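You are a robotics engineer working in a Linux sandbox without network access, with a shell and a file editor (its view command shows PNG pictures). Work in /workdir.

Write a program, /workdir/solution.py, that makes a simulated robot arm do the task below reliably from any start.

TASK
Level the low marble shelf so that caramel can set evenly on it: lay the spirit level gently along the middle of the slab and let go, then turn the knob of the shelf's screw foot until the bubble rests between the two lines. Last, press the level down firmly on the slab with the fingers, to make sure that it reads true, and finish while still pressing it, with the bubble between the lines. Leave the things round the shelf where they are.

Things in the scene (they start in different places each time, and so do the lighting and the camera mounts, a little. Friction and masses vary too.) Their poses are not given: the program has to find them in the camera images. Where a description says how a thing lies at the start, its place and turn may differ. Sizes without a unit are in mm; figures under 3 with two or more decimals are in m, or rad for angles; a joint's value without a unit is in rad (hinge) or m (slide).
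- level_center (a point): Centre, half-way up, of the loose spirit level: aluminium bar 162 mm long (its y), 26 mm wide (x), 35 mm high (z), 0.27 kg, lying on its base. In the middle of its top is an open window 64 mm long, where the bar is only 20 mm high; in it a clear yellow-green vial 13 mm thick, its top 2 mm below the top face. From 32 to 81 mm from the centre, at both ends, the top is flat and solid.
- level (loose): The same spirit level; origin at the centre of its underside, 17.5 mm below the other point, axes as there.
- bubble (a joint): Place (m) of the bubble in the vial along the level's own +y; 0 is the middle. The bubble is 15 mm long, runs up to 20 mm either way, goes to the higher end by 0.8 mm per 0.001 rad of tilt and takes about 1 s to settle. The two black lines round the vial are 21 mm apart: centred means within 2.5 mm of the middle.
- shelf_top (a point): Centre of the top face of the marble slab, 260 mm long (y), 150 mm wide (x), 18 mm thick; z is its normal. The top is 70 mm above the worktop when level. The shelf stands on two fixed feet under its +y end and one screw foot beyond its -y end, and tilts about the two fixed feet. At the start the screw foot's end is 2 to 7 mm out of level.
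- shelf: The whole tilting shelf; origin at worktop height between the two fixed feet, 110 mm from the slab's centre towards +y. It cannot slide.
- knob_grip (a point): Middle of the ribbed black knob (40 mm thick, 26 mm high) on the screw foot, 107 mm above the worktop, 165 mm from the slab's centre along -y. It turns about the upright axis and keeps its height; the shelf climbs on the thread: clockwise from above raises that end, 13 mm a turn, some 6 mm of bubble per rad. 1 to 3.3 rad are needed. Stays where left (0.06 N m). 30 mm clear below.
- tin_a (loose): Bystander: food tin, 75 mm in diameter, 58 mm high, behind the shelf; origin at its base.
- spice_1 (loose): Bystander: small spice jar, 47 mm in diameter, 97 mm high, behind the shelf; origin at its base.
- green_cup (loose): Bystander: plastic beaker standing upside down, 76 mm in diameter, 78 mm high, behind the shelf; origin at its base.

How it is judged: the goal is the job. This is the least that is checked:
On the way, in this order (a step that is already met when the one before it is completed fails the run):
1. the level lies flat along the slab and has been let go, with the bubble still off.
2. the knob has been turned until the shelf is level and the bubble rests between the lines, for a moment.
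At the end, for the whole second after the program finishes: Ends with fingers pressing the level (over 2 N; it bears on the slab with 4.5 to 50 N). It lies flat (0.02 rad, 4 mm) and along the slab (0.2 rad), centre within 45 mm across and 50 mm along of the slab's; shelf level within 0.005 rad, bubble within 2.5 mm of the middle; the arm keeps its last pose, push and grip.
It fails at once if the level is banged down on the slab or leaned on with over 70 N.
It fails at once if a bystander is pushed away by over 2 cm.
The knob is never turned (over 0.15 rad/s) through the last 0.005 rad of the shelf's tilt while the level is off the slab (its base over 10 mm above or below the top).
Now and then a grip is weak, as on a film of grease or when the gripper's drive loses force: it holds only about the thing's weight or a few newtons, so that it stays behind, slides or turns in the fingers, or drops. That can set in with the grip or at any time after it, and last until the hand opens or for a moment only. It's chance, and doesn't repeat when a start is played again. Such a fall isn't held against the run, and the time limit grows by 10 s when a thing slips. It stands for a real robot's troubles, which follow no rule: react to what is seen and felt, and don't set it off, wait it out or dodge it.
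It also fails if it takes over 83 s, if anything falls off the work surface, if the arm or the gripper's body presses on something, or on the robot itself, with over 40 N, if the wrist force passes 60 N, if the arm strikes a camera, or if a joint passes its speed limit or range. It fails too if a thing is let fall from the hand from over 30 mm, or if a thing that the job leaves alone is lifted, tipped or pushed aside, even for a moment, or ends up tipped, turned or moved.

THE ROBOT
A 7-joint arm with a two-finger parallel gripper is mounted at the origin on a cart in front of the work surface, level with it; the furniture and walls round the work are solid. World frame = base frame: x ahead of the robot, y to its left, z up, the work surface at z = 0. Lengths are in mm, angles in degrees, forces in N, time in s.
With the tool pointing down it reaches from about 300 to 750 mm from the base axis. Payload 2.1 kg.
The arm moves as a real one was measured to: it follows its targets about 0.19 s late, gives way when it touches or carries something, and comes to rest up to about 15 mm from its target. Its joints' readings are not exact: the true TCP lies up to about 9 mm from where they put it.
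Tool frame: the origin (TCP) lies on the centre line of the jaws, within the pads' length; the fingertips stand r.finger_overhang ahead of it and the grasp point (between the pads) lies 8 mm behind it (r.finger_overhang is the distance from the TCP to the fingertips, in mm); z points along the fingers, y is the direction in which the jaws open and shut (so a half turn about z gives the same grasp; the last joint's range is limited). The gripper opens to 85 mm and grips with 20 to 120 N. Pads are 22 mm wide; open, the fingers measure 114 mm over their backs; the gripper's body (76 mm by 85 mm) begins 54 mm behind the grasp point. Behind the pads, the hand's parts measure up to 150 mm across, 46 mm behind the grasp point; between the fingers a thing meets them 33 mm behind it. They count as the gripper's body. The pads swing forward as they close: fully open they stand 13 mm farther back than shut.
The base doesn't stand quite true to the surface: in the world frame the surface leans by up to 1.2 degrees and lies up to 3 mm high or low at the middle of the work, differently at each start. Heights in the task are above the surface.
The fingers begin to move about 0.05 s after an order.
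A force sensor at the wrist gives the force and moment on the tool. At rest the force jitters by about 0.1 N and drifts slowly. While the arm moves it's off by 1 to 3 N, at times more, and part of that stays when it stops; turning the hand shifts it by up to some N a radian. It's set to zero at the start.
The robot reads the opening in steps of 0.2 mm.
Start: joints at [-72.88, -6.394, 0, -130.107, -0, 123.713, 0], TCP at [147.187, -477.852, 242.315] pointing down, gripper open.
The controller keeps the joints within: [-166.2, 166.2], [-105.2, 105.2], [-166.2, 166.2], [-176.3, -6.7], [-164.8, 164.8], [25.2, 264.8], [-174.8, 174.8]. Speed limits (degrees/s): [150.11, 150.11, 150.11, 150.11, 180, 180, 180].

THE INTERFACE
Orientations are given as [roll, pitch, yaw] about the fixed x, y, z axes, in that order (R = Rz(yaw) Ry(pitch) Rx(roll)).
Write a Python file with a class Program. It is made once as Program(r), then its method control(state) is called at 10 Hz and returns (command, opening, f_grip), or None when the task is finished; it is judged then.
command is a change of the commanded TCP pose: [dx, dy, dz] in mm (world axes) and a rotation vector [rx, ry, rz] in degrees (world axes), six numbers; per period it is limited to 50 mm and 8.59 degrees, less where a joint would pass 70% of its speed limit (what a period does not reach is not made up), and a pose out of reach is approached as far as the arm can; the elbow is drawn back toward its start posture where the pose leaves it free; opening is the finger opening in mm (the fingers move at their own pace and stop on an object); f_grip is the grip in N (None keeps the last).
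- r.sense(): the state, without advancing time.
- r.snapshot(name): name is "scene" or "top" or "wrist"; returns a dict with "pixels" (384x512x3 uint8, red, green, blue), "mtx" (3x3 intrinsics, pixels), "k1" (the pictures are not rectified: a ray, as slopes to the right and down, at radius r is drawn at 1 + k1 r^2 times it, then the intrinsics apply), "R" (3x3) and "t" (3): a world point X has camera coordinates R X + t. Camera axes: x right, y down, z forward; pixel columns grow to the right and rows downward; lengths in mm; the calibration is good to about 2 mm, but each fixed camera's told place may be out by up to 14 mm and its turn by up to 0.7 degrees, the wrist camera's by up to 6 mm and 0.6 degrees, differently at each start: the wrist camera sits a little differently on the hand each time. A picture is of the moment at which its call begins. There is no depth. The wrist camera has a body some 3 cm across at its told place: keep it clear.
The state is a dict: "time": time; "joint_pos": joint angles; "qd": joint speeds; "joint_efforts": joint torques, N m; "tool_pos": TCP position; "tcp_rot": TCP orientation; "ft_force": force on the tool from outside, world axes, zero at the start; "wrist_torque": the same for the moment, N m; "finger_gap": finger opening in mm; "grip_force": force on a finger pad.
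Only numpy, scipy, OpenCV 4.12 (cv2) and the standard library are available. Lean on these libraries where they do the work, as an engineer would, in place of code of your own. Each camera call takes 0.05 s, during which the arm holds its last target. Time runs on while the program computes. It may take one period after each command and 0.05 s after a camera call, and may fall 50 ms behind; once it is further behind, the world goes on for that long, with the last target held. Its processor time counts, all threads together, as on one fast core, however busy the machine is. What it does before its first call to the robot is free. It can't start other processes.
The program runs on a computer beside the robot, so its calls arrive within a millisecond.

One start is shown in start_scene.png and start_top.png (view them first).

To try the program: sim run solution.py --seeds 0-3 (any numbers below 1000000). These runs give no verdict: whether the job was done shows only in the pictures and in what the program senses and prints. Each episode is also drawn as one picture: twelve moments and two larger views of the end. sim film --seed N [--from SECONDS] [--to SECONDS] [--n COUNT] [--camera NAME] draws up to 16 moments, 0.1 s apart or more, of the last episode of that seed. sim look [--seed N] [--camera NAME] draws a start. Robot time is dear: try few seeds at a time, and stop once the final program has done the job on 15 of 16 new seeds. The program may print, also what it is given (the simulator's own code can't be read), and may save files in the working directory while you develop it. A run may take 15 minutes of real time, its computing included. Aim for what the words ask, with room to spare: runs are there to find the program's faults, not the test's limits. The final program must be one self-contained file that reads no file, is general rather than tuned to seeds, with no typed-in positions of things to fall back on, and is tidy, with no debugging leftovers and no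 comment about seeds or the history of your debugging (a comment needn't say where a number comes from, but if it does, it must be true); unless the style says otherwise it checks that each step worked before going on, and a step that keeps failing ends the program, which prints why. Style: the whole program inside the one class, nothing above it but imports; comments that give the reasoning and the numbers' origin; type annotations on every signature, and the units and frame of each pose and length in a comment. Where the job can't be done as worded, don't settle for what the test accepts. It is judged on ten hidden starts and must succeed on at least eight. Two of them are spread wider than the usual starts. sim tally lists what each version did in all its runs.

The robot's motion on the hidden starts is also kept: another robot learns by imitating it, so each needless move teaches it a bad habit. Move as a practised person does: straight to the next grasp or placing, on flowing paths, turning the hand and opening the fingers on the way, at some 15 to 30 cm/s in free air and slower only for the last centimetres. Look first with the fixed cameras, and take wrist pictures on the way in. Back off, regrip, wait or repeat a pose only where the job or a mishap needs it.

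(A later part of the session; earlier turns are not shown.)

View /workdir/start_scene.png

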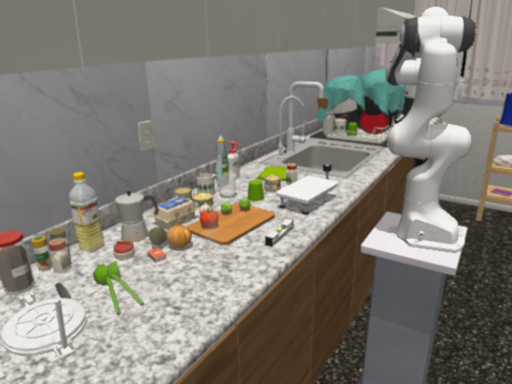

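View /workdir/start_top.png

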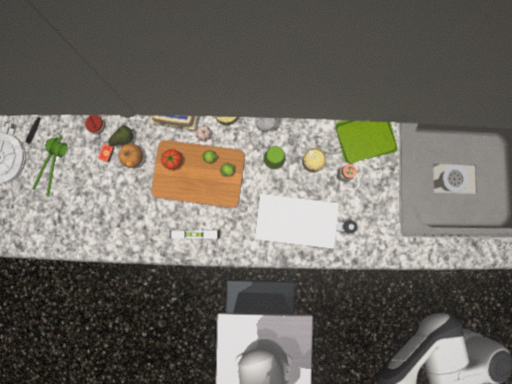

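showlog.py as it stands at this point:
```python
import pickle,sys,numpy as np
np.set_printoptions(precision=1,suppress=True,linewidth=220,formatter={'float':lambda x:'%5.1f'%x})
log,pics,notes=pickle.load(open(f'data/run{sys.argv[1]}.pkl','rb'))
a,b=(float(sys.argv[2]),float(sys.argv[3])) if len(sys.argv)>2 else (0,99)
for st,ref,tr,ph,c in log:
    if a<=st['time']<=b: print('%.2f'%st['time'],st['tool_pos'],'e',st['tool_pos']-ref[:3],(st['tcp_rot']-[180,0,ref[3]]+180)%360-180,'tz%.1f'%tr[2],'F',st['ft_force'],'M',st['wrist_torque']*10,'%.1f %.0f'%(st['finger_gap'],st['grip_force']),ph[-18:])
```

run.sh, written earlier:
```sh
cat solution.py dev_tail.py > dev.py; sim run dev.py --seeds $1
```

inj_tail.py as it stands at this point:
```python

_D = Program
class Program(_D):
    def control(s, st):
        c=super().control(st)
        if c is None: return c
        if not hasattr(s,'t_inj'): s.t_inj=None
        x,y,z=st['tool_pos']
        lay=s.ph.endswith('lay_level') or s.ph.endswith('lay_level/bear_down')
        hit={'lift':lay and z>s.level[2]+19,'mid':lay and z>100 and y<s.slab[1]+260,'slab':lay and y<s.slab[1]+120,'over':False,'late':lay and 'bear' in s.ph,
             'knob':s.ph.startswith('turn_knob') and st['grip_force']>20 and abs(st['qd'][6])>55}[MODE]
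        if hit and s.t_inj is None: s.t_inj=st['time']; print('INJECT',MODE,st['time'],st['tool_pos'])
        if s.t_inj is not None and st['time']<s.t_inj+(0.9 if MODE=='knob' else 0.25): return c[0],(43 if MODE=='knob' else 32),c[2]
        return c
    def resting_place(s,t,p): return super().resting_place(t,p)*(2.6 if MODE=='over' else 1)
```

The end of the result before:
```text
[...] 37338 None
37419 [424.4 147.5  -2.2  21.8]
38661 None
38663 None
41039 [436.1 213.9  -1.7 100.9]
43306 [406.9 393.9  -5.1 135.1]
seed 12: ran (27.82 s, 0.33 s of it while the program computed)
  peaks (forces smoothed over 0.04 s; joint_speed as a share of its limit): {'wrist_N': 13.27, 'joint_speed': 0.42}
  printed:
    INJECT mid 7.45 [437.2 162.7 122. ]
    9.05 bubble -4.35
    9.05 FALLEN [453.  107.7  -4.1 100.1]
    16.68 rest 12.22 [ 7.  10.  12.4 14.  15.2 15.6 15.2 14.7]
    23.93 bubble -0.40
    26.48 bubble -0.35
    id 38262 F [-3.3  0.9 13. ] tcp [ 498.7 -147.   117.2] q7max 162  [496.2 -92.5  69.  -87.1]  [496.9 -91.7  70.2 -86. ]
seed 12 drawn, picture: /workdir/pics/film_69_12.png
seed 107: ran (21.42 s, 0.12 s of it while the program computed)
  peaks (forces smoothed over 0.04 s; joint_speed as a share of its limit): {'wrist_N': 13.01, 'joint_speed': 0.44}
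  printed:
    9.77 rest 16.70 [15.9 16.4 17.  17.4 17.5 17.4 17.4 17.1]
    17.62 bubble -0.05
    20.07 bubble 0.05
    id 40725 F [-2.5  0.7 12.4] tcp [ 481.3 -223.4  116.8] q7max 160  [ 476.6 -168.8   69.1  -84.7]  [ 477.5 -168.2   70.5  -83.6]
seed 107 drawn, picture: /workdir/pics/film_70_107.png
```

```bash
cd /workdir; sed -i 's/z>s.level\[2\]+19/z>s.slab[2]-70+21/' inj_tail.py; (cat solution.py dev_tail.py; echo "MODE='lift'"; cat inj_tail.py) > inj.py; sim run inj.py --seeds 107; python3 showlog.py 40725 5 10 | cut -c1-60,125-175 | awk 'NR%2'; sed -n 1,345p solution.py; awk 'length>120' solution.py
```

```text
seed 107: ran (25.77 s, 0.28 s of it while the program computed)
  peaks (forces smoothed over 0.04 s; joint_speed as a share of its limit): {'wrist_N': 13.02, 'joint_speed': 0.44}
  printed:
    INJECT lift 5.3667 [451.4 137.6  21.7]
    6.97 bubble -0.30
    6.97 FALLEN [454.7 136.2  -2.1  89.9]
    14.12 rest 16.67 [13.8 15.6 16.6 17.6 18.2 18.3 18.3 17.9]
    21.98 bubble -0.00
    24.43 bubble 0.10
    id 40725 F [-2.5  0.5 12.5] tcp [ 481.5 -222.8  116.8] q7max 160  [ 476.8 -168.1   69.1  -84.7]  [ 477.7 -167.4   70.4  -83.6]
seed 107 drawn, picture: /workdir/pics/film_71_107.png
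1 run
5.07 [449.2 135.6  15.7] e [  2.4  -0.1   1.3] [  0.2  -0.6  _on_slab/lay_level
5.27 [449.4 136.8  16.4] e [  2.6   1.2  -1.6] [  0.0  -0.1  _on_slab/lay_level
5.47 [453.9 136.4  35.1] e [  7.1   0.7  -9.7] [  0.2   0.5 _on_slab/lay_level
5.67 [461.8 130.1  86.2] e [ 14.7  -2.7  -4.8] [  0.9   0.1 _on_slab/lay_level
5.87 [465.0 106.6 128.2] e [ 10.4  51.6  -6.2] [  1.6  -0.4 _level_again/until
6.07 [466.7  62.6 136.5] e [ 12.1   7.6   2.1] [  1.6  -0.6 _level_again/until
6.27 [465.0  53.0 134.7] e [ 10.4  -2.0  -1.4] [  1.3  -0.5 _level_again/until
6.47 [462.6  61.9 138.9] e [  8.4   2.9  -6.1] [  1.1  -0.4 _level_again/until
6.67 [459.8  88.8 147.0] e [  8.1   4.1  -5.7] [  1.4  -0.4 _level_again/until
6.87 [455.0 117.8 149.9] e [  6.3   2.3  -3.6] [  1.4  -0.4 _level_again/until
7.22 [451.1 123.4 150.3] e [  3.3  -1.4  -3.2] [  0.6  -0.2 slab/descend/until
7.42 [449.9 125.8 148.6] e [  0.1  -2.1  -0.4] [  0.4  -0.2 el_on_slab/descend
7.67 [449.3 134.8 127.7] e [ -5.1  -0.8   6.0] [ -0.2   0.2 el_on_slab/descend
7.88 [452.4 136.7  90.4] e [ -2.3   0.5   3.1] [ -0.4   0.5 el_on_slab/descend
8.07 [451.9 135.6  51.6] e [ -2.8  -0.7  -0.8] [ -0.7   0.5 el_on_slab/descend
8.28 [449.5 135.2  25.2] e [ -5.2  -1.1   0.1] [ -0.9   0.4 el_on_slab/descend
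8.47 [450.6 135.8  16.7] e [ -4.1  -0.5   2.4] [ -0.7   0.3 el_on_slab/descend
8.68 [454.2 136.7  17.6] e [ -0.6   0.4   4.0] [ -0.2   0.1 el_on_slab/descend
8.88 [454.8 136.5  17.1] e [  0.0   0.2   3.6] [ -0.0   0.0  el_on_slab/descend
9.07 [454.4 136.0  15.1] e [ -0.3  -0.3   1.6] [ -0.1  -0.1  l_on_slab/close_on
9.28 [454.3 135.8  14.0] e [ -0.4  -0.5   0.4] [ -0.1  -0.1  l_on_slab/close_on
9.47 [454.9 135.9  14.0] e [  0.1  -0.4   0.5] [  0.0  -0.2 1 _on_slab/lay_level
9.68 [455.1 136.0  14.1] e [  0.3  -0.3   0.3] [  0.1  -0.2 1 _on_slab/lay_level
9.88 [457.9 136.4  19.5] e [  3.2   0.1  -7.6] [  0.4  -0.2 1 _on_slab/lay_level
from typing import Any, Callable, Generator, Iterable, Optional

import cv2
import numpy as np
from scipy.ndimage import gaussian_filter1d
from scipy.optimize import least_squares
from scipy.spatial.transform import Rotation


class Program:
    """Lay the level on the slab, read it, turn the knob by that much, check, and press.

    Units are mm, degrees, N and s, and the frame is the world's, unless a comment says otherwise.
    A pose is [x, y, z, yaw]. For the hand it is the TCP, pointing down, and the heading of tool x.
    For a thing it is the centre of the level's underside, of the slab's top or of the knob's top;
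    the slab's yaw heads away from the knob, and the level's and the knob's are the hand's on them.
    Each step is a generator that yields one command per period.
    """

    Command = tuple[list[float], float, float]
    Steps = Generator[Command, None, Any]
    Shot = dict[str, Any]
    Finder = Callable[[Shot, np.ndarray, float], Optional[np.ndarray]]

    class Failure(Exception):
        """A step cannot be done; the message says why."""

    # Sizes from the task (mm; heights above the worktop).
    LEVEL_WIDTH, LEVEL_HEIGHT = 26.0, 35.0
    VIAL_AXIS = 26.5  # 35 - 2 - 13 / 2 above the level's base
    SLAB_TOP, KNOB_TOP = 70.0, 120.0
    KNOB_WIDTH, KNOB_OFFSET = 40.0, 165.0
    # mm of bubble per degree of knob: 800 mm/rad, 13 mm a turn, 110 + 165 mm between the feet.
    BUBBLE_PER_DEGREE = 800 * 13 / 360 / 275
    CENTRED = 1.3  # mm of bubble, about half of the 2.5 allowed

    GRASP_HEIGHT = 16.0  # TCP above the level's base: the tips, 11 mm lower, clear the surface by 5
    PRESS_OFFSET = 55.0  # mm from the level's centre: the middle of a solid end (32 to 81)
    GRIP = 30.0  # N, some ten times the level's weight
    SPEED = 270.0  # mm/s in free air
    TURN_RATE = 75.0  # degrees/s, under the 8.59 a period that a command allows
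    LAG = 0.23  # s by which the TCP was measured to trail its path
    NEAR = 8.0  # mm within which a thing is found again once the wrist camera has seen it
    TRIES = 4

    def __init__(self, r: Any) -> None:
        cv2.setNumThreads(1)
        self.r = r
        self.state = r.sense()
        # The path is the origin pose plus overlapping strokes, so that moves blend into each other.
        self.origin = np.r_[self.state["tool_pos"], self.state["tcp_rot"][2]]
        self.strokes: list[tuple[np.ndarray, float, float]] = []  # pose change, start, duration
        self.sent_pos, self.sent_rot = self.origin[:3].copy(), self.pointing_down(self.origin[3])
        # Feedback offsets of the target (shift, rotation vector), and the axes on which they adapt.
        self.trim, self.last_error, self.servo = np.zeros(6), np.zeros(6), np.ones(6)
        self.opening = 85.0
        self.mount_shift = np.zeros(3)  # true minus told place of the wrist camera, tool frame
        self.level, self.slab, self.knob = np.zeros((3, 4))  # poses, filled in by survey()
        self.steps = self.job()

    def control(self, state: dict[str, Any]) -> Optional[Command]:
        self.state = state
        try:
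            return next(self.steps, None)
        except self.Failure as failure:
            print(f"Stopped: {failure}")
            return None

    # ---------------------------------------------------------------------------- the job

    def job(self) -> Steps:
        self.survey()
        yield from self.fly_to_level()
        seen = yield from self.sight(self.see_level, self.level, 50, "level")
        # The top camera's error is mostly a shift, so what it is out at the level it is out at the shelf.
        for pose in (self.slab, self.knob):
            pose[:3] += seen[:3] - self.level[:3]
        self.level = seen
        yield from self.put_level_on_slab()

        bubble = yield from self.read_on_way_to_knob()
        for _ in range(self.TRIES):
            if bubble is not None and abs(bubble) > self.CENTRED:
                yield from self.turn_knob(bubble)
            bubble = yield from self.return_to_level()
            if abs(bubble) <= self.CENTRED and (yield from self.press_level()):
                return
        raise self.Failure(f"could not finish pressing with the bubble centred (it reads {bubble:.1f} mm)")

    def fly_to_level(self) -> Steps:
        """One sweep to above the level, calibrating the wrist camera on the way."""
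        here = self.goal()
        x, y, _, yaw = self.level = self.facing(self.level, here[3], self.slab[3] - 180)
        span = max(self.duration(np.hypot(x - here[0], y - here[1]), self.SPEED),
                   self.duration(yaw - here[3], self.TURN_RATE) / 0.9)
        end = self.now() + span
        # x finishes early, which bows the path clear of the base; z drops late, once past the shelf.
        self.glide(0.6 * span, x=x)
        self.glide(span, y=y)
        self.glide(0.9 * span, yaw=yaw)
        self.glide(0.55 * span + 0.3, delay=0.45 * span, z=135)
        shots = []
        for moment in np.linspace(end - 0.7 * span, end - 0.25 * span, 5):
            yield from self.until(moment)
            shots.append(self.look())
        self.calibrate_mount(shots)
        self.opening = self.LEVEL_WIDTH + 24
        yield from self.until(end - 0.1)

    def put_level_on_slab(self) -> Steps:
        for _ in range(self.TRIES):
            # The level is gripped at its centre of mass, where it has no cause to turn in the fingers.
            self.level, arrived = yield from self.descend(self.see_level, self.level, self.GRASP_HEIGHT, 1.4)
            if arrived and (yield from self.close_on(self.LEVEL_WIDTH)) and (yield from self.lay_level()):
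                return
            yield from self.find_level_again()
            if self.level_is_laid(15, 4):
                return
        raise self.Failure("could not carry the level to the slab")

    def holding_level(self) -> bool:
        return self.state["finger_gap"] > self.LEVEL_WIDTH - 5

    def level_is_laid(self, distance: float, angle: float) -> bool:
        """Whether the level is within distance (mm) and angle (degrees) of the slab's middle line."""
        off = self.level - self.slab
        return np.hypot(*off[:2]) < distance and abs(off[2]) < 25 and abs((off[3] + 90) % 180 - 90) < angle

    def draw_out_level(self) -> Steps:
        """A level that fell by the shelf can reach under the slab: take it 35 mm clear before lifting."""
        axes = np.array([self.along(self.slab[3]), self.along(self.slab[3] + 90)])
        ends = (self.level[:2] + np.outer([-81, 81], self.along(self.level[3])) - self.slab[:2]) @ axes.T
        room = np.abs(ends) - [130, 75]  # each end's distance beyond the slab's end and beyond its side
        end = room.max(1).argmin()
        side = room[end].argmax()
        if room[end, side] < 25 and self.level[2] < self.slab[2] - self.LEVEL_HEIGHT:
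            here = self.goal()
            x, y = here[:2] + (35 - room[end, side]) * np.sign(ends[end, side]) * axes[side]
            self.glide(0.4, z=here[2] + 8)
            self.glide(0.9, x=x, y=y)
            yield from self.until(self.now() + 0.7)

    def lay_level(self) -> Steps:
        """Carry the level to the slab, set it down and let go. False if it is lost on the way."""
        self.servo[:] = 1
        yield from self.draw_out_level()
        here = self.goal()
        x, y, z, _ = self.slab
        yaw = self.slab[3] - 180  # the camera then trails, and keeps the vial in view on the way to the knob
        distance = np.hypot(x - here[0], y - here[1])
        span = max(self.duration(distance, self.SPEED), self.duration(yaw - here[3], self.TURN_RATE), 1.0)
        end = self.now() + 0.4 + span
        # The base rides 50 mm above the slab, over the tallest bystander (97 mm). The fast descent ends
        # short by as much as the surface's lean (1.2 degrees) can raise the slab over the way carried.
        self.glide(1.0, z=z + self.GRASP_HEIGHT + 50)
        self.glide(span, delay=0.4, x=x, y=y, yaw=yaw)
        self.glide(0.8, delay=span - 0.2, z=z + self.GRASP_HEIGHT + max(14, 4 + 0.021 * distance))
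        forces = []
        while self.now() < end + 0.15:
            if not self.holding_level():
                self.halt()
                return False
            self.level = self.reference(self.now() - self.LAG) - [0, 0, self.GRASP_HEIGHT, 0]
            forces.append(self.state["ft_force"][2])
            self.servo[2] = self.now() < end - 0.4  # a trim built up in the descent would stall its end
            yield self.step()
        # 10 N takes off the level's 2.6 N weight and rocks it flat in the fingers before they open.
        landed = yield from self.bear_down(np.median(forces[-10:]), 10, 1, self.holding_level)
        if not landed and self.holding_level():
            raise self.Failure("did not feel the slab under the level")
        self.level = np.r_[self.state["tool_pos"] - [0, 0, self.GRASP_HEIGHT], yaw]
        landed = landed and self.holding_level()
        yield from self.release(self.KNOB_WIDTH + 24)
        return landed

    def find_level_again(self) -> Steps:
        """After a slip or a missed grasp: look from above the place where the level was last known."""
        x, y, _, yaw = self.level
        worktop = self.slab[2] - self.SLAB_TOP
        self.opening = self.LEVEL_WIDTH + 24
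        self.glide(0.7, z=worktop + 155)
        self.glide(0.8, delay=0.2, x=x, y=y, yaw=yaw)
        yield from self.until(self.now() + 2 * self.LAG)
        self.servo[:] = 1  # the arm has caught up with its path
        yield from self.until(self.arrival() + 0.1)
        found = yield from self.sight(self.see_fallen_level, np.array([x, y, worktop, yaw]), 130, "level upright")
        self.level = self.facing(found, yaw, self.slab[3] - 180)

    def head_for_knob(self, delay: float) -> None:
        """Start the move to above the knob, the sideways part after delay (s)."""
        x, y, z, _ = self.knob
        self.opening = self.KNOB_WIDTH + 24
        self.glide(1.0, z=z + 35)
        self.glide(self.duration(np.hypot(*(self.knob - self.goal())[:2]), 200), delay=delay, x=x, y=y)

    def read_on_way_to_knob(self) -> Steps:
        """Watch the bubble swing while the hand leaves. Gives its resting place (mm), or None."""
        self.knob[2] = self.level[2] + self.KNOB_TOP - self.SLAB_TOP
        self.head_for_knob(0.7)  # the hand rises first, as sideways speed blurs the vial's lines
        start, times, readings = self.now(), [], []
        while self.now() < start + 1.15:
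            yield self.step()
            shot = self.look()
            reading = self.see_bubble(shot, self.level, self.NEAR)
            if reading is not None:
                times.append(shot["time"])
                readings.append(reading)
        if len(readings) < 5:
            return None
        self.keep_level(np.median(readings, axis=0))
        return self.resting_place(np.array(times), np.array(readings)[:, 4])

    def keep_level(self, seen: np.ndarray) -> None:
        """Take on the pose seen on the slab, which must leave room to the 45 mm and 11 degrees allowed."""
        self.level = seen[:4]
        if not self.level_is_laid(35, 9):
            raise self.Failure("the level does not lie along the middle of the slab")

    def turn_knob(self, bubble: float) -> Steps:
        """Turn the knob, in one go, by as much as brings the bubble (mm) to the middle."""
        # A bubble away from the knob means that the knob's end is low, and clockwise raises it.
        turn = -bubble / self.BUBBLE_PER_DEGREE
        # The hand winds back beforehand only as far as the last joint's range makes it.
        low, high = self.yaw_range(self.knob)
        yaw = self.knob[3] = np.clip(self.goal()[3], low - min(turn, 0), high - max(turn, 0))
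        self.head_for_knob(0.0)
        there = self.arrival()
        span = self.duration(yaw - self.goal()[3], self.TURN_RATE)
        self.glide(span, yaw=yaw)
        yield from self.until(max(there - 0.1, self.now() + span - 0.6))
        self.knob = yield from self.sight(self.see_knob, self.knob, 35, "knob")
        # With the TCP at the knob's mid-height the pads cover nearly all of its 26 mm.
        self.knob, arrived = yield from self.descend(self.see_knob, self.knob, -13, 1.0)
        if arrived and (yield from self.close_on(self.KNOB_WIDTH)):
            self.servo[3:] = 1  # the position is left soft, so that the knob guides the hand
            self.glide(self.duration(turn, self.TURN_RATE), yaw=yaw + turn)
            yield from self.until(self.arrival() + self.LAG)
        yield from self.release(self.KNOB_WIDTH + 28)

    def press_spot(self) -> np.ndarray:
        """[x, y] on the level's end ahead of the hand, from where the camera has the vial below it."""
        return self.level[:2] + self.PRESS_OFFSET * self.along(self.level[3])

    def return_to_level(self) -> Steps:
        """Move to above the nearer-facing end of the level, shutting the fingers. Gives the bubble (mm)."""
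        here = self.goal()
        self.level = self.facing(self.level, here[3])
        (x, y), yaw = self.press_spot(), self.level[3]
        span = max(self.duration(np.hypot(x - here[0], y - here[1]), 200),
                   self.duration(yaw - here[3], self.TURN_RATE))
        self.glide(0.6, z=self.knob[2] + 30)
        self.glide(span, delay=0.4, x=x, y=y, yaw=yaw)
        yield from self.until(self.now() + 0.7)
        self.opening = 0.0
        yield from self.until(self.arrival())
        reading = yield from self.sight(self.see_bubble, self.level, self.NEAR, "bubble")
        self.keep_level(reading)
        return reading[4]

    def press_level(self) -> Steps:
        """Press with the shut fingertips. True if they bear on the level and it still reads true."""
        x, y = self.press_spot()
        touch = self.level[2] + self.LEVEL_HEIGHT + self.r.finger_overhang  # TCP height at contact
        self.glide(0.5, x=x, y=y)
        self.glide(0.6, z=touch + 12)
        forces = []
        for _ in range(5):
            forces.append(self.state["ft_force"][2])
            yield self.step()
        # 13 N is firm, and with the level's weight well inside the 4.5 to 50 N asked for.
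        if (yield from self.bear_down(np.median(forces), 13, 3)) and abs(self.state["tool_pos"][2] - touch) < 15:
            reading = yield from self.sight(self.see_bubble, self.level, self.NEAR, "bubble")
            if abs(reading[4]) < self.CENTRED + 0.7:
                return True
        yield from self.release(0.0)
        return False

    # ---------------------------------------------------------------------------- skills

    def sight(self, see: Finder, guess: np.ndarray, reach: float, name: str) -> Steps:
        """Look for a thing within reach (mm) of the guessed pose until it is seen."""
        for _ in range(5):
            found = see(self.look(), guess, reach)
            if found is not None:
                return found
            yield from self.until(self.now() + 0.2)
        raise self.Failure(f"the wrist camera does not see the {name}")

    def descend(self, see: Finder, pose: np.ndarray, height: float, seconds: float) -> Steps:
        """Lower the open hand to height (mm) above a thing's pose, with a second look on the way.

        Gives the thing's pose and whether the hand got there without bumping into something.
        """
        off = pose - self.goal()
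        span = max(0.6, self.duration(np.hypot(*off[:2]), self.SPEED), self.duration(off[3], self.TURN_RATE))
        start = self.now() + span - 0.6
        self.glide(span, x=pose[0], y=pose[1], yaw=pose[3])
        self.glide(seconds, delay=span - 0.6, z=pose[2] + height)
        yield from self.until(start + 0.45)
        closer = see(self.look(), pose, self.NEAR)
        if closer is not None:
            pose = closer
            self.glide(0.5, x=pose[0], y=pose[1], z=pose[2] + height, yaw=pose[3])
        free, end = self.state["ft_force"], self.arrival() + self.LAG - 0.1
        while self.now() < end or (np.abs(self.error(self.goal())[:3]).max() > 2 and self.now() < end + 1):
            if np.linalg.norm(self.state["ft_force"] - free) > 10:
                yield from self.release(self.opening)
                return pose, False
            yield self.step()
        return pose, True

    def close_on(self, width: float) -> Steps:
        """Shut the fingers until they stop. True if that is on something of the given width (mm)."""
        self.opening = 0.0
        self.servo[:] = 0  # feedback would only fight what is held
        yield self.step()
        for _ in range(10):
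            gap = self.state["finger_gap"]
            yield self.step()
            if gap - self.state["finger_gap"] < 0.5 or self.state["grip_force"] > 0.8 * self.GRIP:
                break
        return abs(self.state["finger_gap"] - width) < 4

    def release(self, opening: float) -> Steps:
        """Set the opening (mm), and make the place where the hand is its target so that it won't spring."""
        self.origin = np.r_[self.state["tool_pos"], self.reference(self.now() - self.LAG)[3]]
        self.strokes = []
        self.last_error[:] = 0
        self.opening = opening
        yield self.step()
        self.servo[:] = 1

    def bear_down(self, free: float, force: float, periods: int, go_on: Callable[[], bool] = lambda: True) -> Steps:
        """Sink at 25 mm/s until the upward force has stood at force (N) over its free reading for some periods."""
        self.servo[2] = 0
        steady = 0
        for _ in range(45):
            if not go_on():
                break
            place, felt = self.state["tool_pos"], self.state["ft_force"][2] - free
            # The arm gives about 0.6 N/mm, so this closes a fifth of the shortfall in each period.
            sink = np.clip(0.36 * (force - felt), -2.5, 2.5)
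            self.origin[2] -= sink
            if felt > 2:
                # The sagging arm also pushes away from its base, which would drag the level along.
```

```bash
cd /workdir; python3 - <<'E'
s=open('solution.py').read()
def rep(a,b):
    global s
    assert s.count(a)==1,a
    s=s.replace(a,b)
rep("""        # 13 N is firm, and with the level's weight well inside the 4.5 to 50 N asked for.
        if (yield from self.bear_down(np.median(forces), 13, 3)) and""","""        free = np.median(forces)
        # 13 N is firm, and with the level's weight well inside the 4.5 to 50 N asked for.
        if (yield from self.bear_down(free, 13, 3)) and""")
rep("""+ 0.7:
                return True""","""+ 0.7:
                print(f"Done: pressing with {self.state['ft_force'][2] - free:.1f} N, bubble at {reading[4]:+.1f} mm")
                return True""")
rep("of the slab's middle line.","of lying along the slab's middle.")
rep("Move to above the nearer-facing end of the level, shutting","Move to above an end of the level, turning least and shutting")
open('solution.py','w').write(s)
E
awk 'length>120' solution.py; sim run solution.py --seeds 200-207
```

```text
seed 200: ran (20.88 s, 0.18 s of it while the program computed)
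  peaks (forces smoothed over 0.04 s; joint_speed as a share of its limit): {'wrist_N': 12.47, 'joint_speed': 0.42}
  printed:
    Done: pressing with 12.1 N, bubble at +0.1 mm
seed 201: ran (21.46 s, 0.16 s of it while the program computed)
  peaks (forces smoothed over 0.04 s; joint_speed as a share of its limit): {'wrist_N': 15.25, 'joint_speed': 0.42}
  printed:
    Done: pressing with 12.6 N, bubble at +0.1 mm
seed 202: ran (22.26 s, 0.26 s of it while the program computed)
  peaks (forces smoothed over 0.04 s; joint_speed as a share of its limit): {'wrist_N': 13.32, 'joint_speed': 0.42}
  printed:
    Done: pressing with 12.4 N, bubble at +0.2 mm
seed 203: ran (21.47 s, 0.17 s of it while the program computed)
  peaks (forces smoothed over 0.04 s; joint_speed as a share of its limit): {'wrist_N': 13.35, 'joint_speed': 0.42}
  printed:
    Done: pressing with 12.2 N, bubble at -0.4 mm
seed 204: ran (23.75 s, 0.25 s of it while the program computed)
  peaks (forces smoothed over 0.04 s; joint_speed as a share of its limit): {'wrist_N': 12.94, 'joint_speed': 0.41}
  printed:
    Done: pressing with 12.4 N, bubble at -0.1 mm
seed 205: ran (22.09 s, 0.29 s of it while the program computed)
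  peaks (forces smoothed over 0.04 s; joint_speed as a share of its limit): {'wrist_N': 12.71, 'joint_speed': 0.42}
  printed:
    Done: pressing with 12.5 N, bubble at -0.0 mm
seed 206: ran (22.25 s, 0.15 s of it while the program computed)
  peaks (forces smoothed over 0.04 s; joint_speed as a share of its limit): {'wrist_N': 13.26, 'joint_speed': 0.41}
  printed:
    Done: pressing with 12.2 N, bubble at +0.1 mm
seed 207: ran (23.42 s, 0.22 s of it while the program computed)
  peaks (forces smoothed over 0.04 s; joint_speed as a share of its limit): {'wrist_N': 12.6, 'joint_speed': 0.43}
  printed:
    Done: pressing with 12.0 N, bubble at +0.4 mm
seed 200 drawn, picture: /workdir/pics/film_79_200.png
seed 201 drawn, picture: /workdir/pics/film_79_201.png
seed 202 drawn, picture: /workdir/pics/film_79_202.png
seed 203 drawn, picture: /workdir/pics/film_79_203.png
seed 204 drawn, picture: /workdir/pics/film_79_204.png
seed 205 drawn, picture: /workdir/pics/film_79_205.png
seed 206 drawn, picture: /workdir/pics/film_79_206.png
seed 207 drawn, picture: /workdir/pics/film_79_207.png
8 run
```

```bash
cd /workdir; sim run solution.py --seeds 208-215 | grep -v drawn; python3 - <<'E'
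import glob,cv2,numpy as np
for k,rg in enumerate((range(200,208),range(208,216))):
    ims=[]
    for s in rg:
        im=cv2.imread(sorted(glob.glob(f'/workdir/pics/film_*_{s}.png'))[-1])[675:]
        im=np.hstack([im[:,130:560],im[130:330,800:1130].repeat(1,0)[:0].reshape(0,0,3).reshape(0,0,3)]) if 0 else np.hstack([im[:,130:560],cv2.resize(im[110:335,830:1115],(570,450))])
        cv2.putText(im,str(s),(5,25),0,.8,(0,0,255),2);ims.append(im)
    cv2.imwrite(f'/workdir/m{k}.png',np.vstack([np.hstack(ims[i:i+2]) for i in range(0,8,2)]))
E
```

View /workdir/m0.png

View /workdir/m1.png

```text
seed 208: ran (23.56 s, 0.26 s of it while the program computed)
  peaks (forces smoothed over 0.04 s; joint_speed as a share of its limit): {'wrist_N': 13.96, 'joint_speed': 0.42}
  printed:
    Done: pressing with 12.6 N, bubble at +0.2 mm
seed 209: ran (23.5 s, 0.25 s of it while the program computed)
  peaks (forces smoothed over 0.04 s; joint_speed as a share of its limit): {'wrist_N': 13.01, 'joint_speed': 0.42}
  printed:
    Done: pressing with 12.3 N, bubble at +0.1 mm
seed 210: ran (22.87 s, 0.27 s of it while the program computed)
  peaks (forces smoothed over 0.04 s; joint_speed as a share of its limit): {'wrist_N': 13.11, 'joint_speed': 0.41}
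  printed:
    Done: pressing with 12.5 N, bubble at +0.2 mm
seed 211: ran (22.8 s, 0.25 s of it while the program computed)
  peaks (forces smoothed over 0.04 s; joint_speed as a share of its limit): {'wrist_N': 13.15, 'joint_speed': 0.4}
  printed:
    Done: pressing with 12.7 N, bubble at +0.2 mm
seed 212: ran (22.36 s, 0.26 s of it while the program computed)
  peaks (forces smoothed over 0.04 s; joint_speed as a share of its limit): {'wrist_N': 13.3, 'joint_speed': 0.45}
  printed:
    Done: pressing with 12.4 N, bubble at +0.0 mm
seed 213: ran (21.36 s, 0.26 s of it while the program computed)
  peaks (forces smoothed over 0.04 s; joint_speed as a share of its limit): {'wrist_N': 13.27, 'joint_speed': 0.42}
  printed:
    Done: pressing with 12.4 N, bubble at -0.0 mm
seed 214: ran (23.94 s, 0.24 s of it while the program computed)
  peaks (forces smoothed over 0.04 s; joint_speed as a share of its limit): {'wrist_N': 13.01, 'joint_speed': 0.41}
  printed:
    Done: pressing with 12.5 N, bubble at +0.2 mm
seed 215: ran (21.74 s, 0.24 s of it while the program computed)
  peaks (forces smoothed over 0.04 s; joint_speed as a share of its limit): {'wrist_N': 12.7, 'joint_speed': 0.41}
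  printed:
    Done: pressing with 12.3 N, bubble at -0.2 mm
8 run
```

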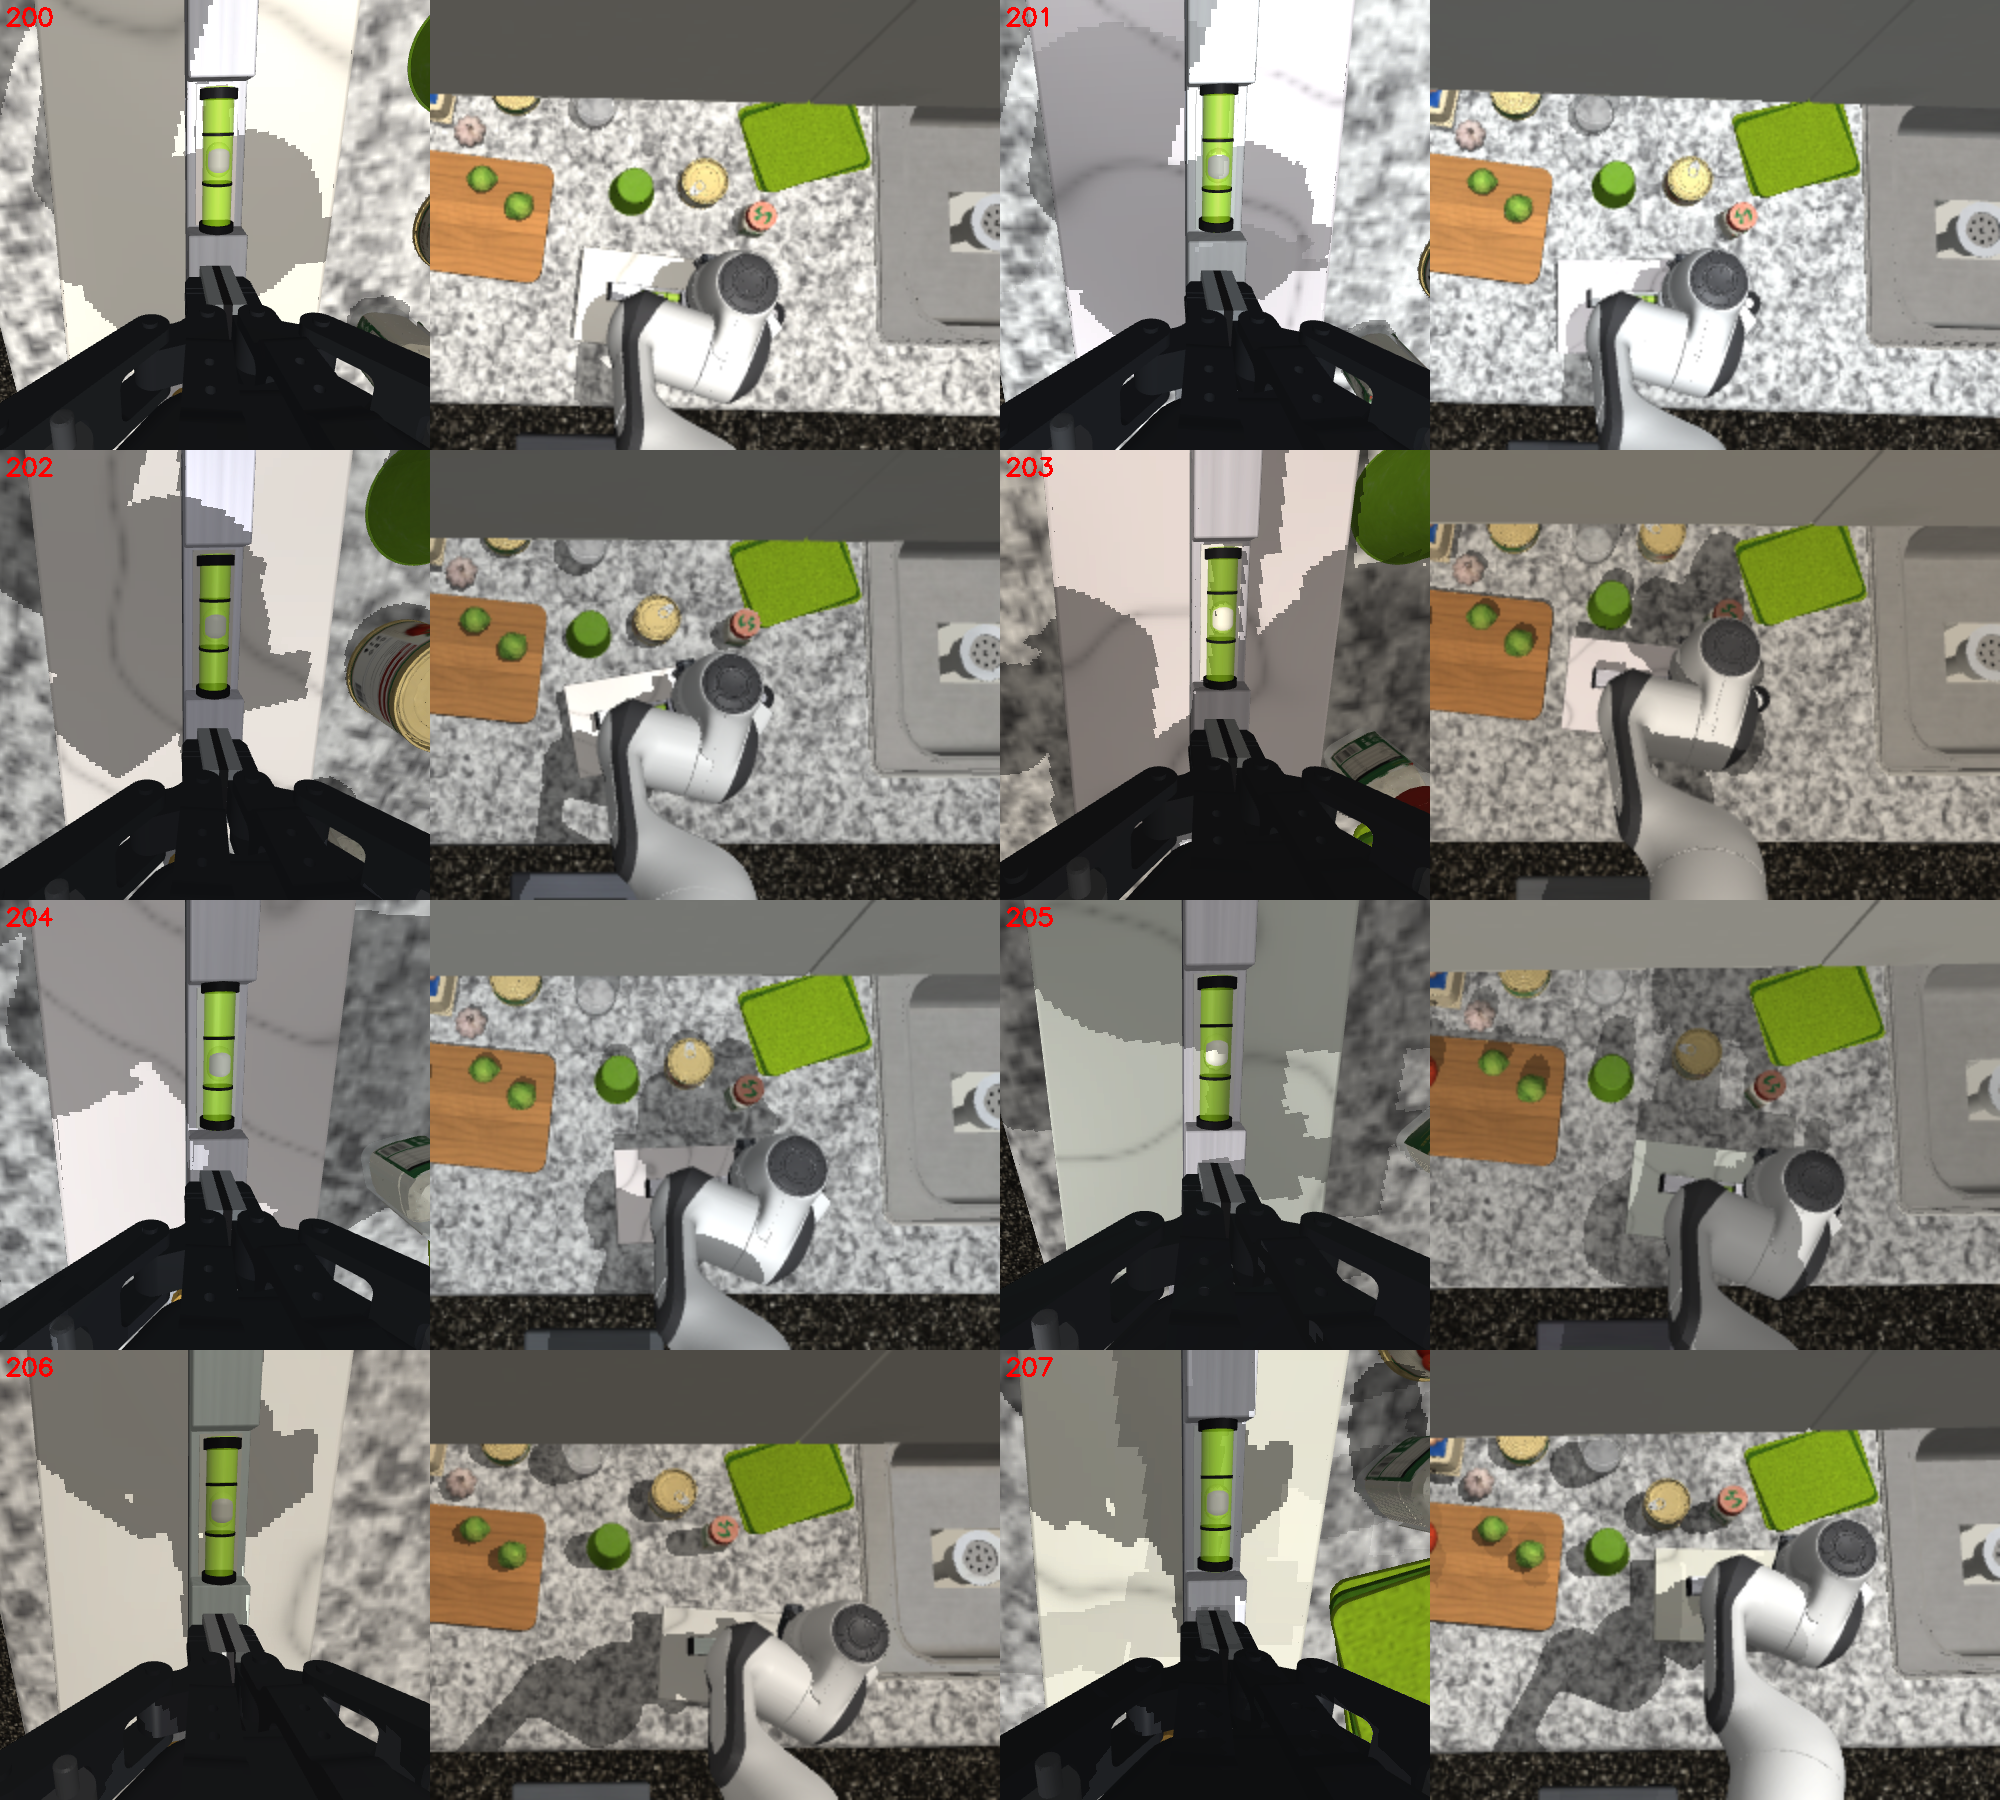

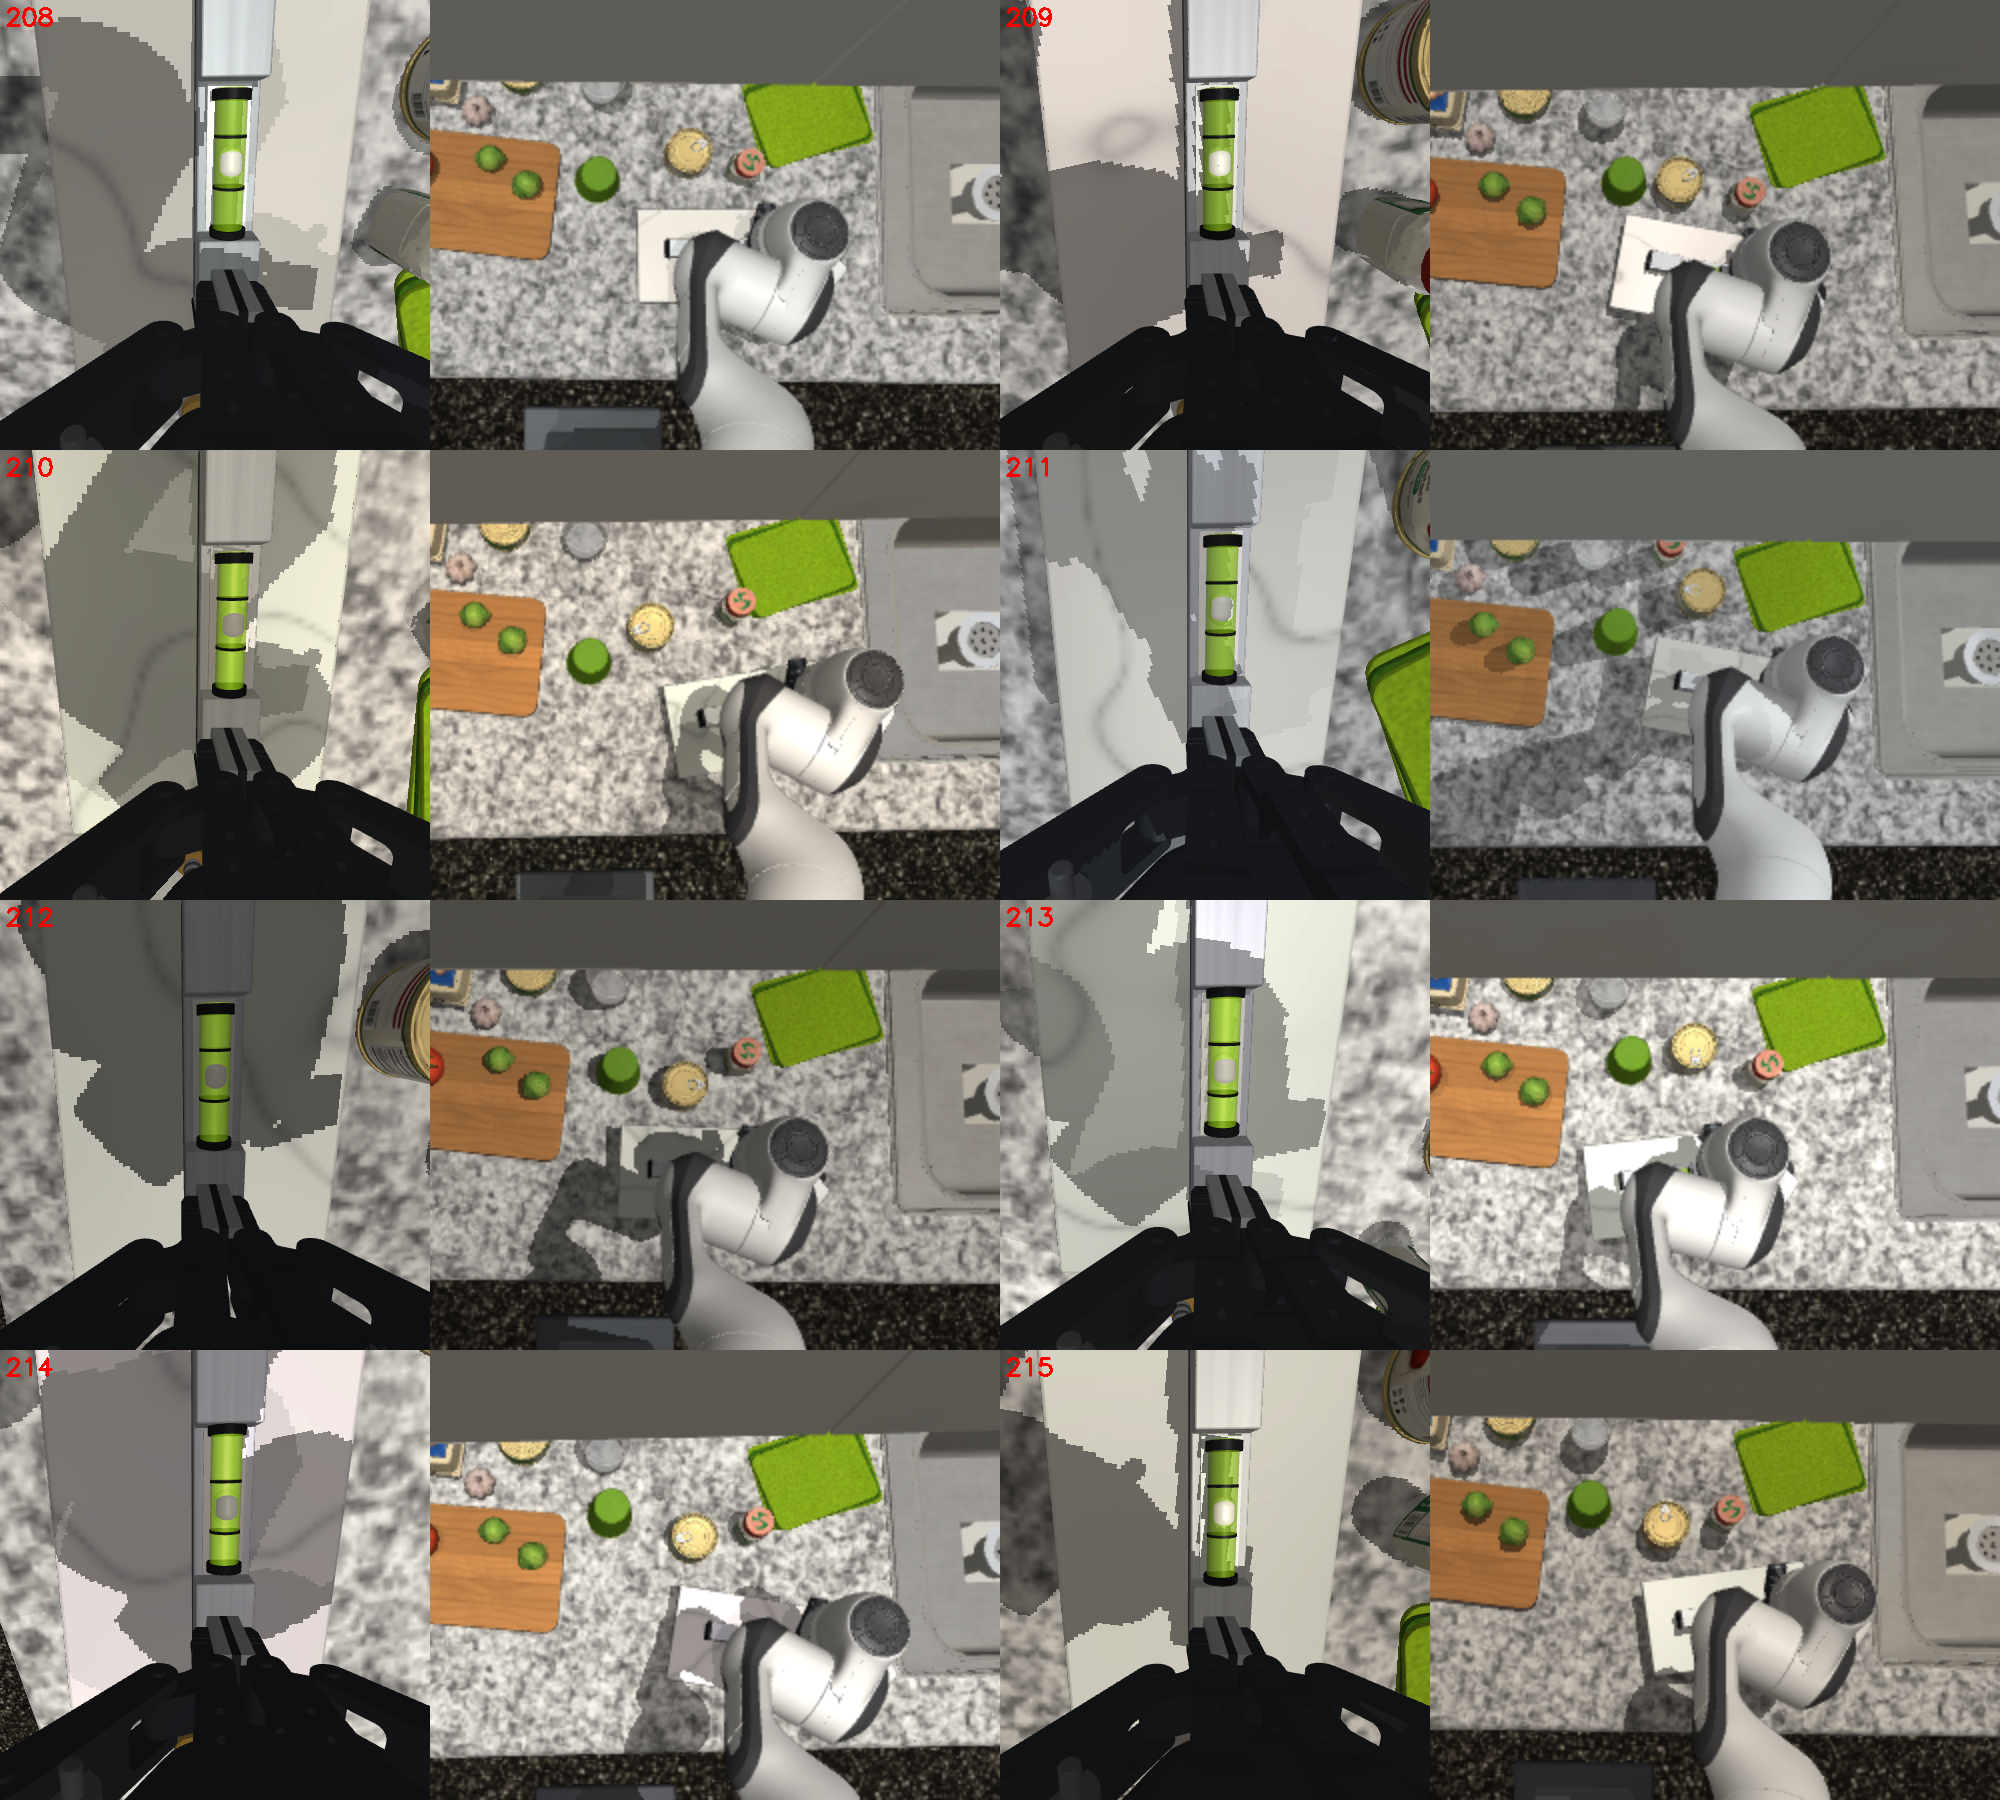

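```bash
cd /workdir; python3 - <<'E'
import ast
t=ast.parse(open('solution.py').read());print([type(n).__name__ for n in t.body])
for n in ast.walk(t):
    if isinstance(n,ast.FunctionDef) and (n.returns is None or any(a.annotation is None for a in n.args.args if a.arg!='self')): print('unannotated',n.name)
E
grep -nE "seed|open\(|note\(|print" solution.py; sed -n '455,720p' solution.py | grep -E '#|"""' | cut -c1-130; sim tally | tail -8; mkdir -p dev && mv *.log m?.png $(ls *.py | grep -v '^solution.py$') run.sh data dev/; ls
```

```text
['ImportFrom', 'Import', 'Import', 'ImportFrom', 'ImportFrom', 'ImportFrom', 'ClassDef']
66:            print(f"Stopped: {failure}")
275:                print(f"Done: pressing with {self.state['ft_force'][2] - free:.1f} N, bubble at {reading[4]:+.1f} mm")
        """Pixels of world points. The distortion is capped outside the picture, where it would fold back."""
        """Best score and pose of a flat pattern, in the horizontal plane through centre (lengths in mm).
        """
        """The segments (n, 2, 3) of a line through points."""
        """Fit a model's parameters (mm or degrees) to the picture. Also gives which of its segments match.
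        """
            # The edge is picked by brightness ratio, in which black outdoes a shadow, and placed by slope.
    # ---------------------------------------------------------------------------- finding things
        """Find the level, the slab and the knob with the top camera, anywhere in the arm's reach ahead."""
        # In any light the slab is a plain, pale 260 by 150 rectangle on a speckled worktop.
        # Each bar is about half of what the thing scores in poor light.
        """Score and rough pose of the level: a lime strip in colourless surroundings, unlike fruit or a cup."""
        """Score and rough pose of the knob: its black top against what lies between the light radii (mm)."""
        """Find the wrist camera's place on the hand from the outline of the fully open pads."""
        # As the background sweeps by, each pixel's brightest value leaves only the hand dark.
        # Tool frame: tip, far and near edge of a 22 mm pad, whose black facing shows 1.5 mm thick.
        # Without a good fit the told place stands: its 6 mm are within the fingers' clearance.
        """World points from points in the level's frame: along it, across it, up from its base."""
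        """A grid of points on the vial's upper side, in the level's frame; 0.2 mm proud, like its lines."""
        """Where (mm along the level, within reach) the middle of two thin dark lines 21 mm apart lies."""
        along = np.arange(-round(10 * reach) - 135, round(10 * reach) + 136) / 10  # ten samples a mm
        # The bubble can hide the top of a line, but not its flanks.
        dip = gaussian_filter1d(np.maximum(dip, 0), 5) + 0.03  # so that one line alone still counts
        """Segments in the level's frame, with the lines and the vial swollen by blur (mm each side).
        """
        """The level's pose, within reach (mm) of the guess. Its known length gives its height."""
        if near:  # a bubble at one end shifts the lime strip, so lengthwise a near guess is better
        image = cv2.merge([green, np.maximum(green - blue, 0)])  # black marks show in one, the vial in the other
        # The hand fills the picture from about row 325 when open, and from the fingertips when shut.
        # At least one whole line, and the vial's full width: a level on its side hides part of it.
        """The level's pose at any yaw, on the worktop (the guess's height) or on the slab."""
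            seen = self.see_bubble(shot, rough, 12)  # the bubble faces up only if the level is on its base
        """The level's pose followed by the bubble's place (mm from the middle, positive away from the knob)."""
        # Lit or shaded, the bubble is neither green like the vial nor black like its lines and collars.
        stop = np.argmax(total - np.minimum.accumulate(total))  # the stretch with the largest sum
        if not 70 < stop - start < 130:  # about 10 mm of the bubble show pale
        """Where the bubble will come to rest (mm), from its places (mm) over a second of its swing."""
        # Filmed swings fit a damped spring (decay 1.12 /s at 2.36 rad/s) with an end stop seen at 19.7 mm.
        # A swing that hits the stop has more than one likely fit, so several are tried.
        """The knob's pose, within reach (mm) of the guess, from the bright disc on its top."""
        # The disc's radius, which gives its height, was measured as 8.4 mm.
version 14, dev.py: 8 runs, on seeds 19,100-106; peak wrist force 17 N, highest fall 0 mm, largest shift of a thing to be left alone 0 mm
version 15, inj.py: 1 runs, on seeds 12; peak wrist force 26 N, highest fall 75 mm, largest shift of a thing to be left alone 0 mm
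version 16, inj.py: 2 runs, on seeds 13,101; peak wrist force 39 N, highest fall 22 mm, largest shift of a thing to be left alone 0 mm
version 17, inj.py: 1 runs, on seeds 106; peak wrist force 17 N, highest fall 0 mm, largest shift of a thing to be left alone 0 mm
version 18, inj.py: 1 runs, on seeds 12; peak wrist force 13 N, highest fall 74 mm, largest shift of a thing to be left alone 0 mm
version 19, inj.py: 1 runs, on seeds 107; peak wrist force 13 N, highest fall 0 mm, largest shift of a thing to be left alone 0 mm
version 20, inj.py: 1 runs, on seeds 107; peak wrist force 13 N, highest fall 6 mm, largest shift of a thing to be left alone 0 mm
version 21, solution.py as it stands: 16 runs, on seeds 200-215; peak wrist force 15 N, highest fall 0 mm, largest shift of a thing to be left alone 0 mm
dev
pics
solution.py
start_scene.png
start_top.png
```

```bash
cd /workdir; sim tally | cut -c1-190
```

```text
versions 1-9: 52 runs
version 10, inj.py: 1 runs, on seeds 16; peak wrist force 5 N, highest fall 79 mm, largest shift of a thing to be left alone 0 mm
version 11, inj.py: 1 runs, on seeds 13; peak wrist force 5 N, highest fall 33 mm, largest shift of a thing to be left alone 0 mm
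version 12, inj.py: 1 runs, on seeds 23; peak wrist force 13 N, highest fall 1 mm, largest shift of a thing to be left alone 0 mm
version 13, inj.py: 1 runs, on seeds 19; peak wrist force 13 N, highest fall 0 mm, largest shift of a thing to be left alone 0 mm
version 14, dev.py: 8 runs, on seeds 19,100-106; peak wrist force 17 N, highest fall 0 mm, largest shift of a thing to be left alone 0 mm
version 15, inj.py: 1 runs, on seeds 12; peak wrist force 26 N, highest fall 75 mm, largest shift of a thing to be left alone 0 mm
version 16, inj.py: 2 runs, on seeds 13,101; peak wrist force 39 N, highest fall 22 mm, largest shift of a thing to be left alone 0 mm
version 17, inj.py: 1 runs, on seeds 106; peak wrist force 17 N, highest fall 0 mm, largest shift of a thing to be left alone 0 mm
version 18, inj.py: 1 runs, on seeds 12; peak wrist force 13 N, highest fall 74 mm, largest shift of a thing to be left alone 0 mm
version 19, inj.py: 1 runs, on seeds 107; peak wrist force 13 N, highest fall 0 mm, largest shift of a thing to be left alone 0 mm
version 20, inj.py: 1 runs, on seeds 107; peak wrist force 13 N, highest fall 6 mm, largest shift of a thing to be left alone 0 mm
version 21, solution.py as it stands: 16 runs, on seeds 200-215; peak wrist force 15 N, highest fall 0 mm, largest shift of a thing to be left alone 0 mm
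```

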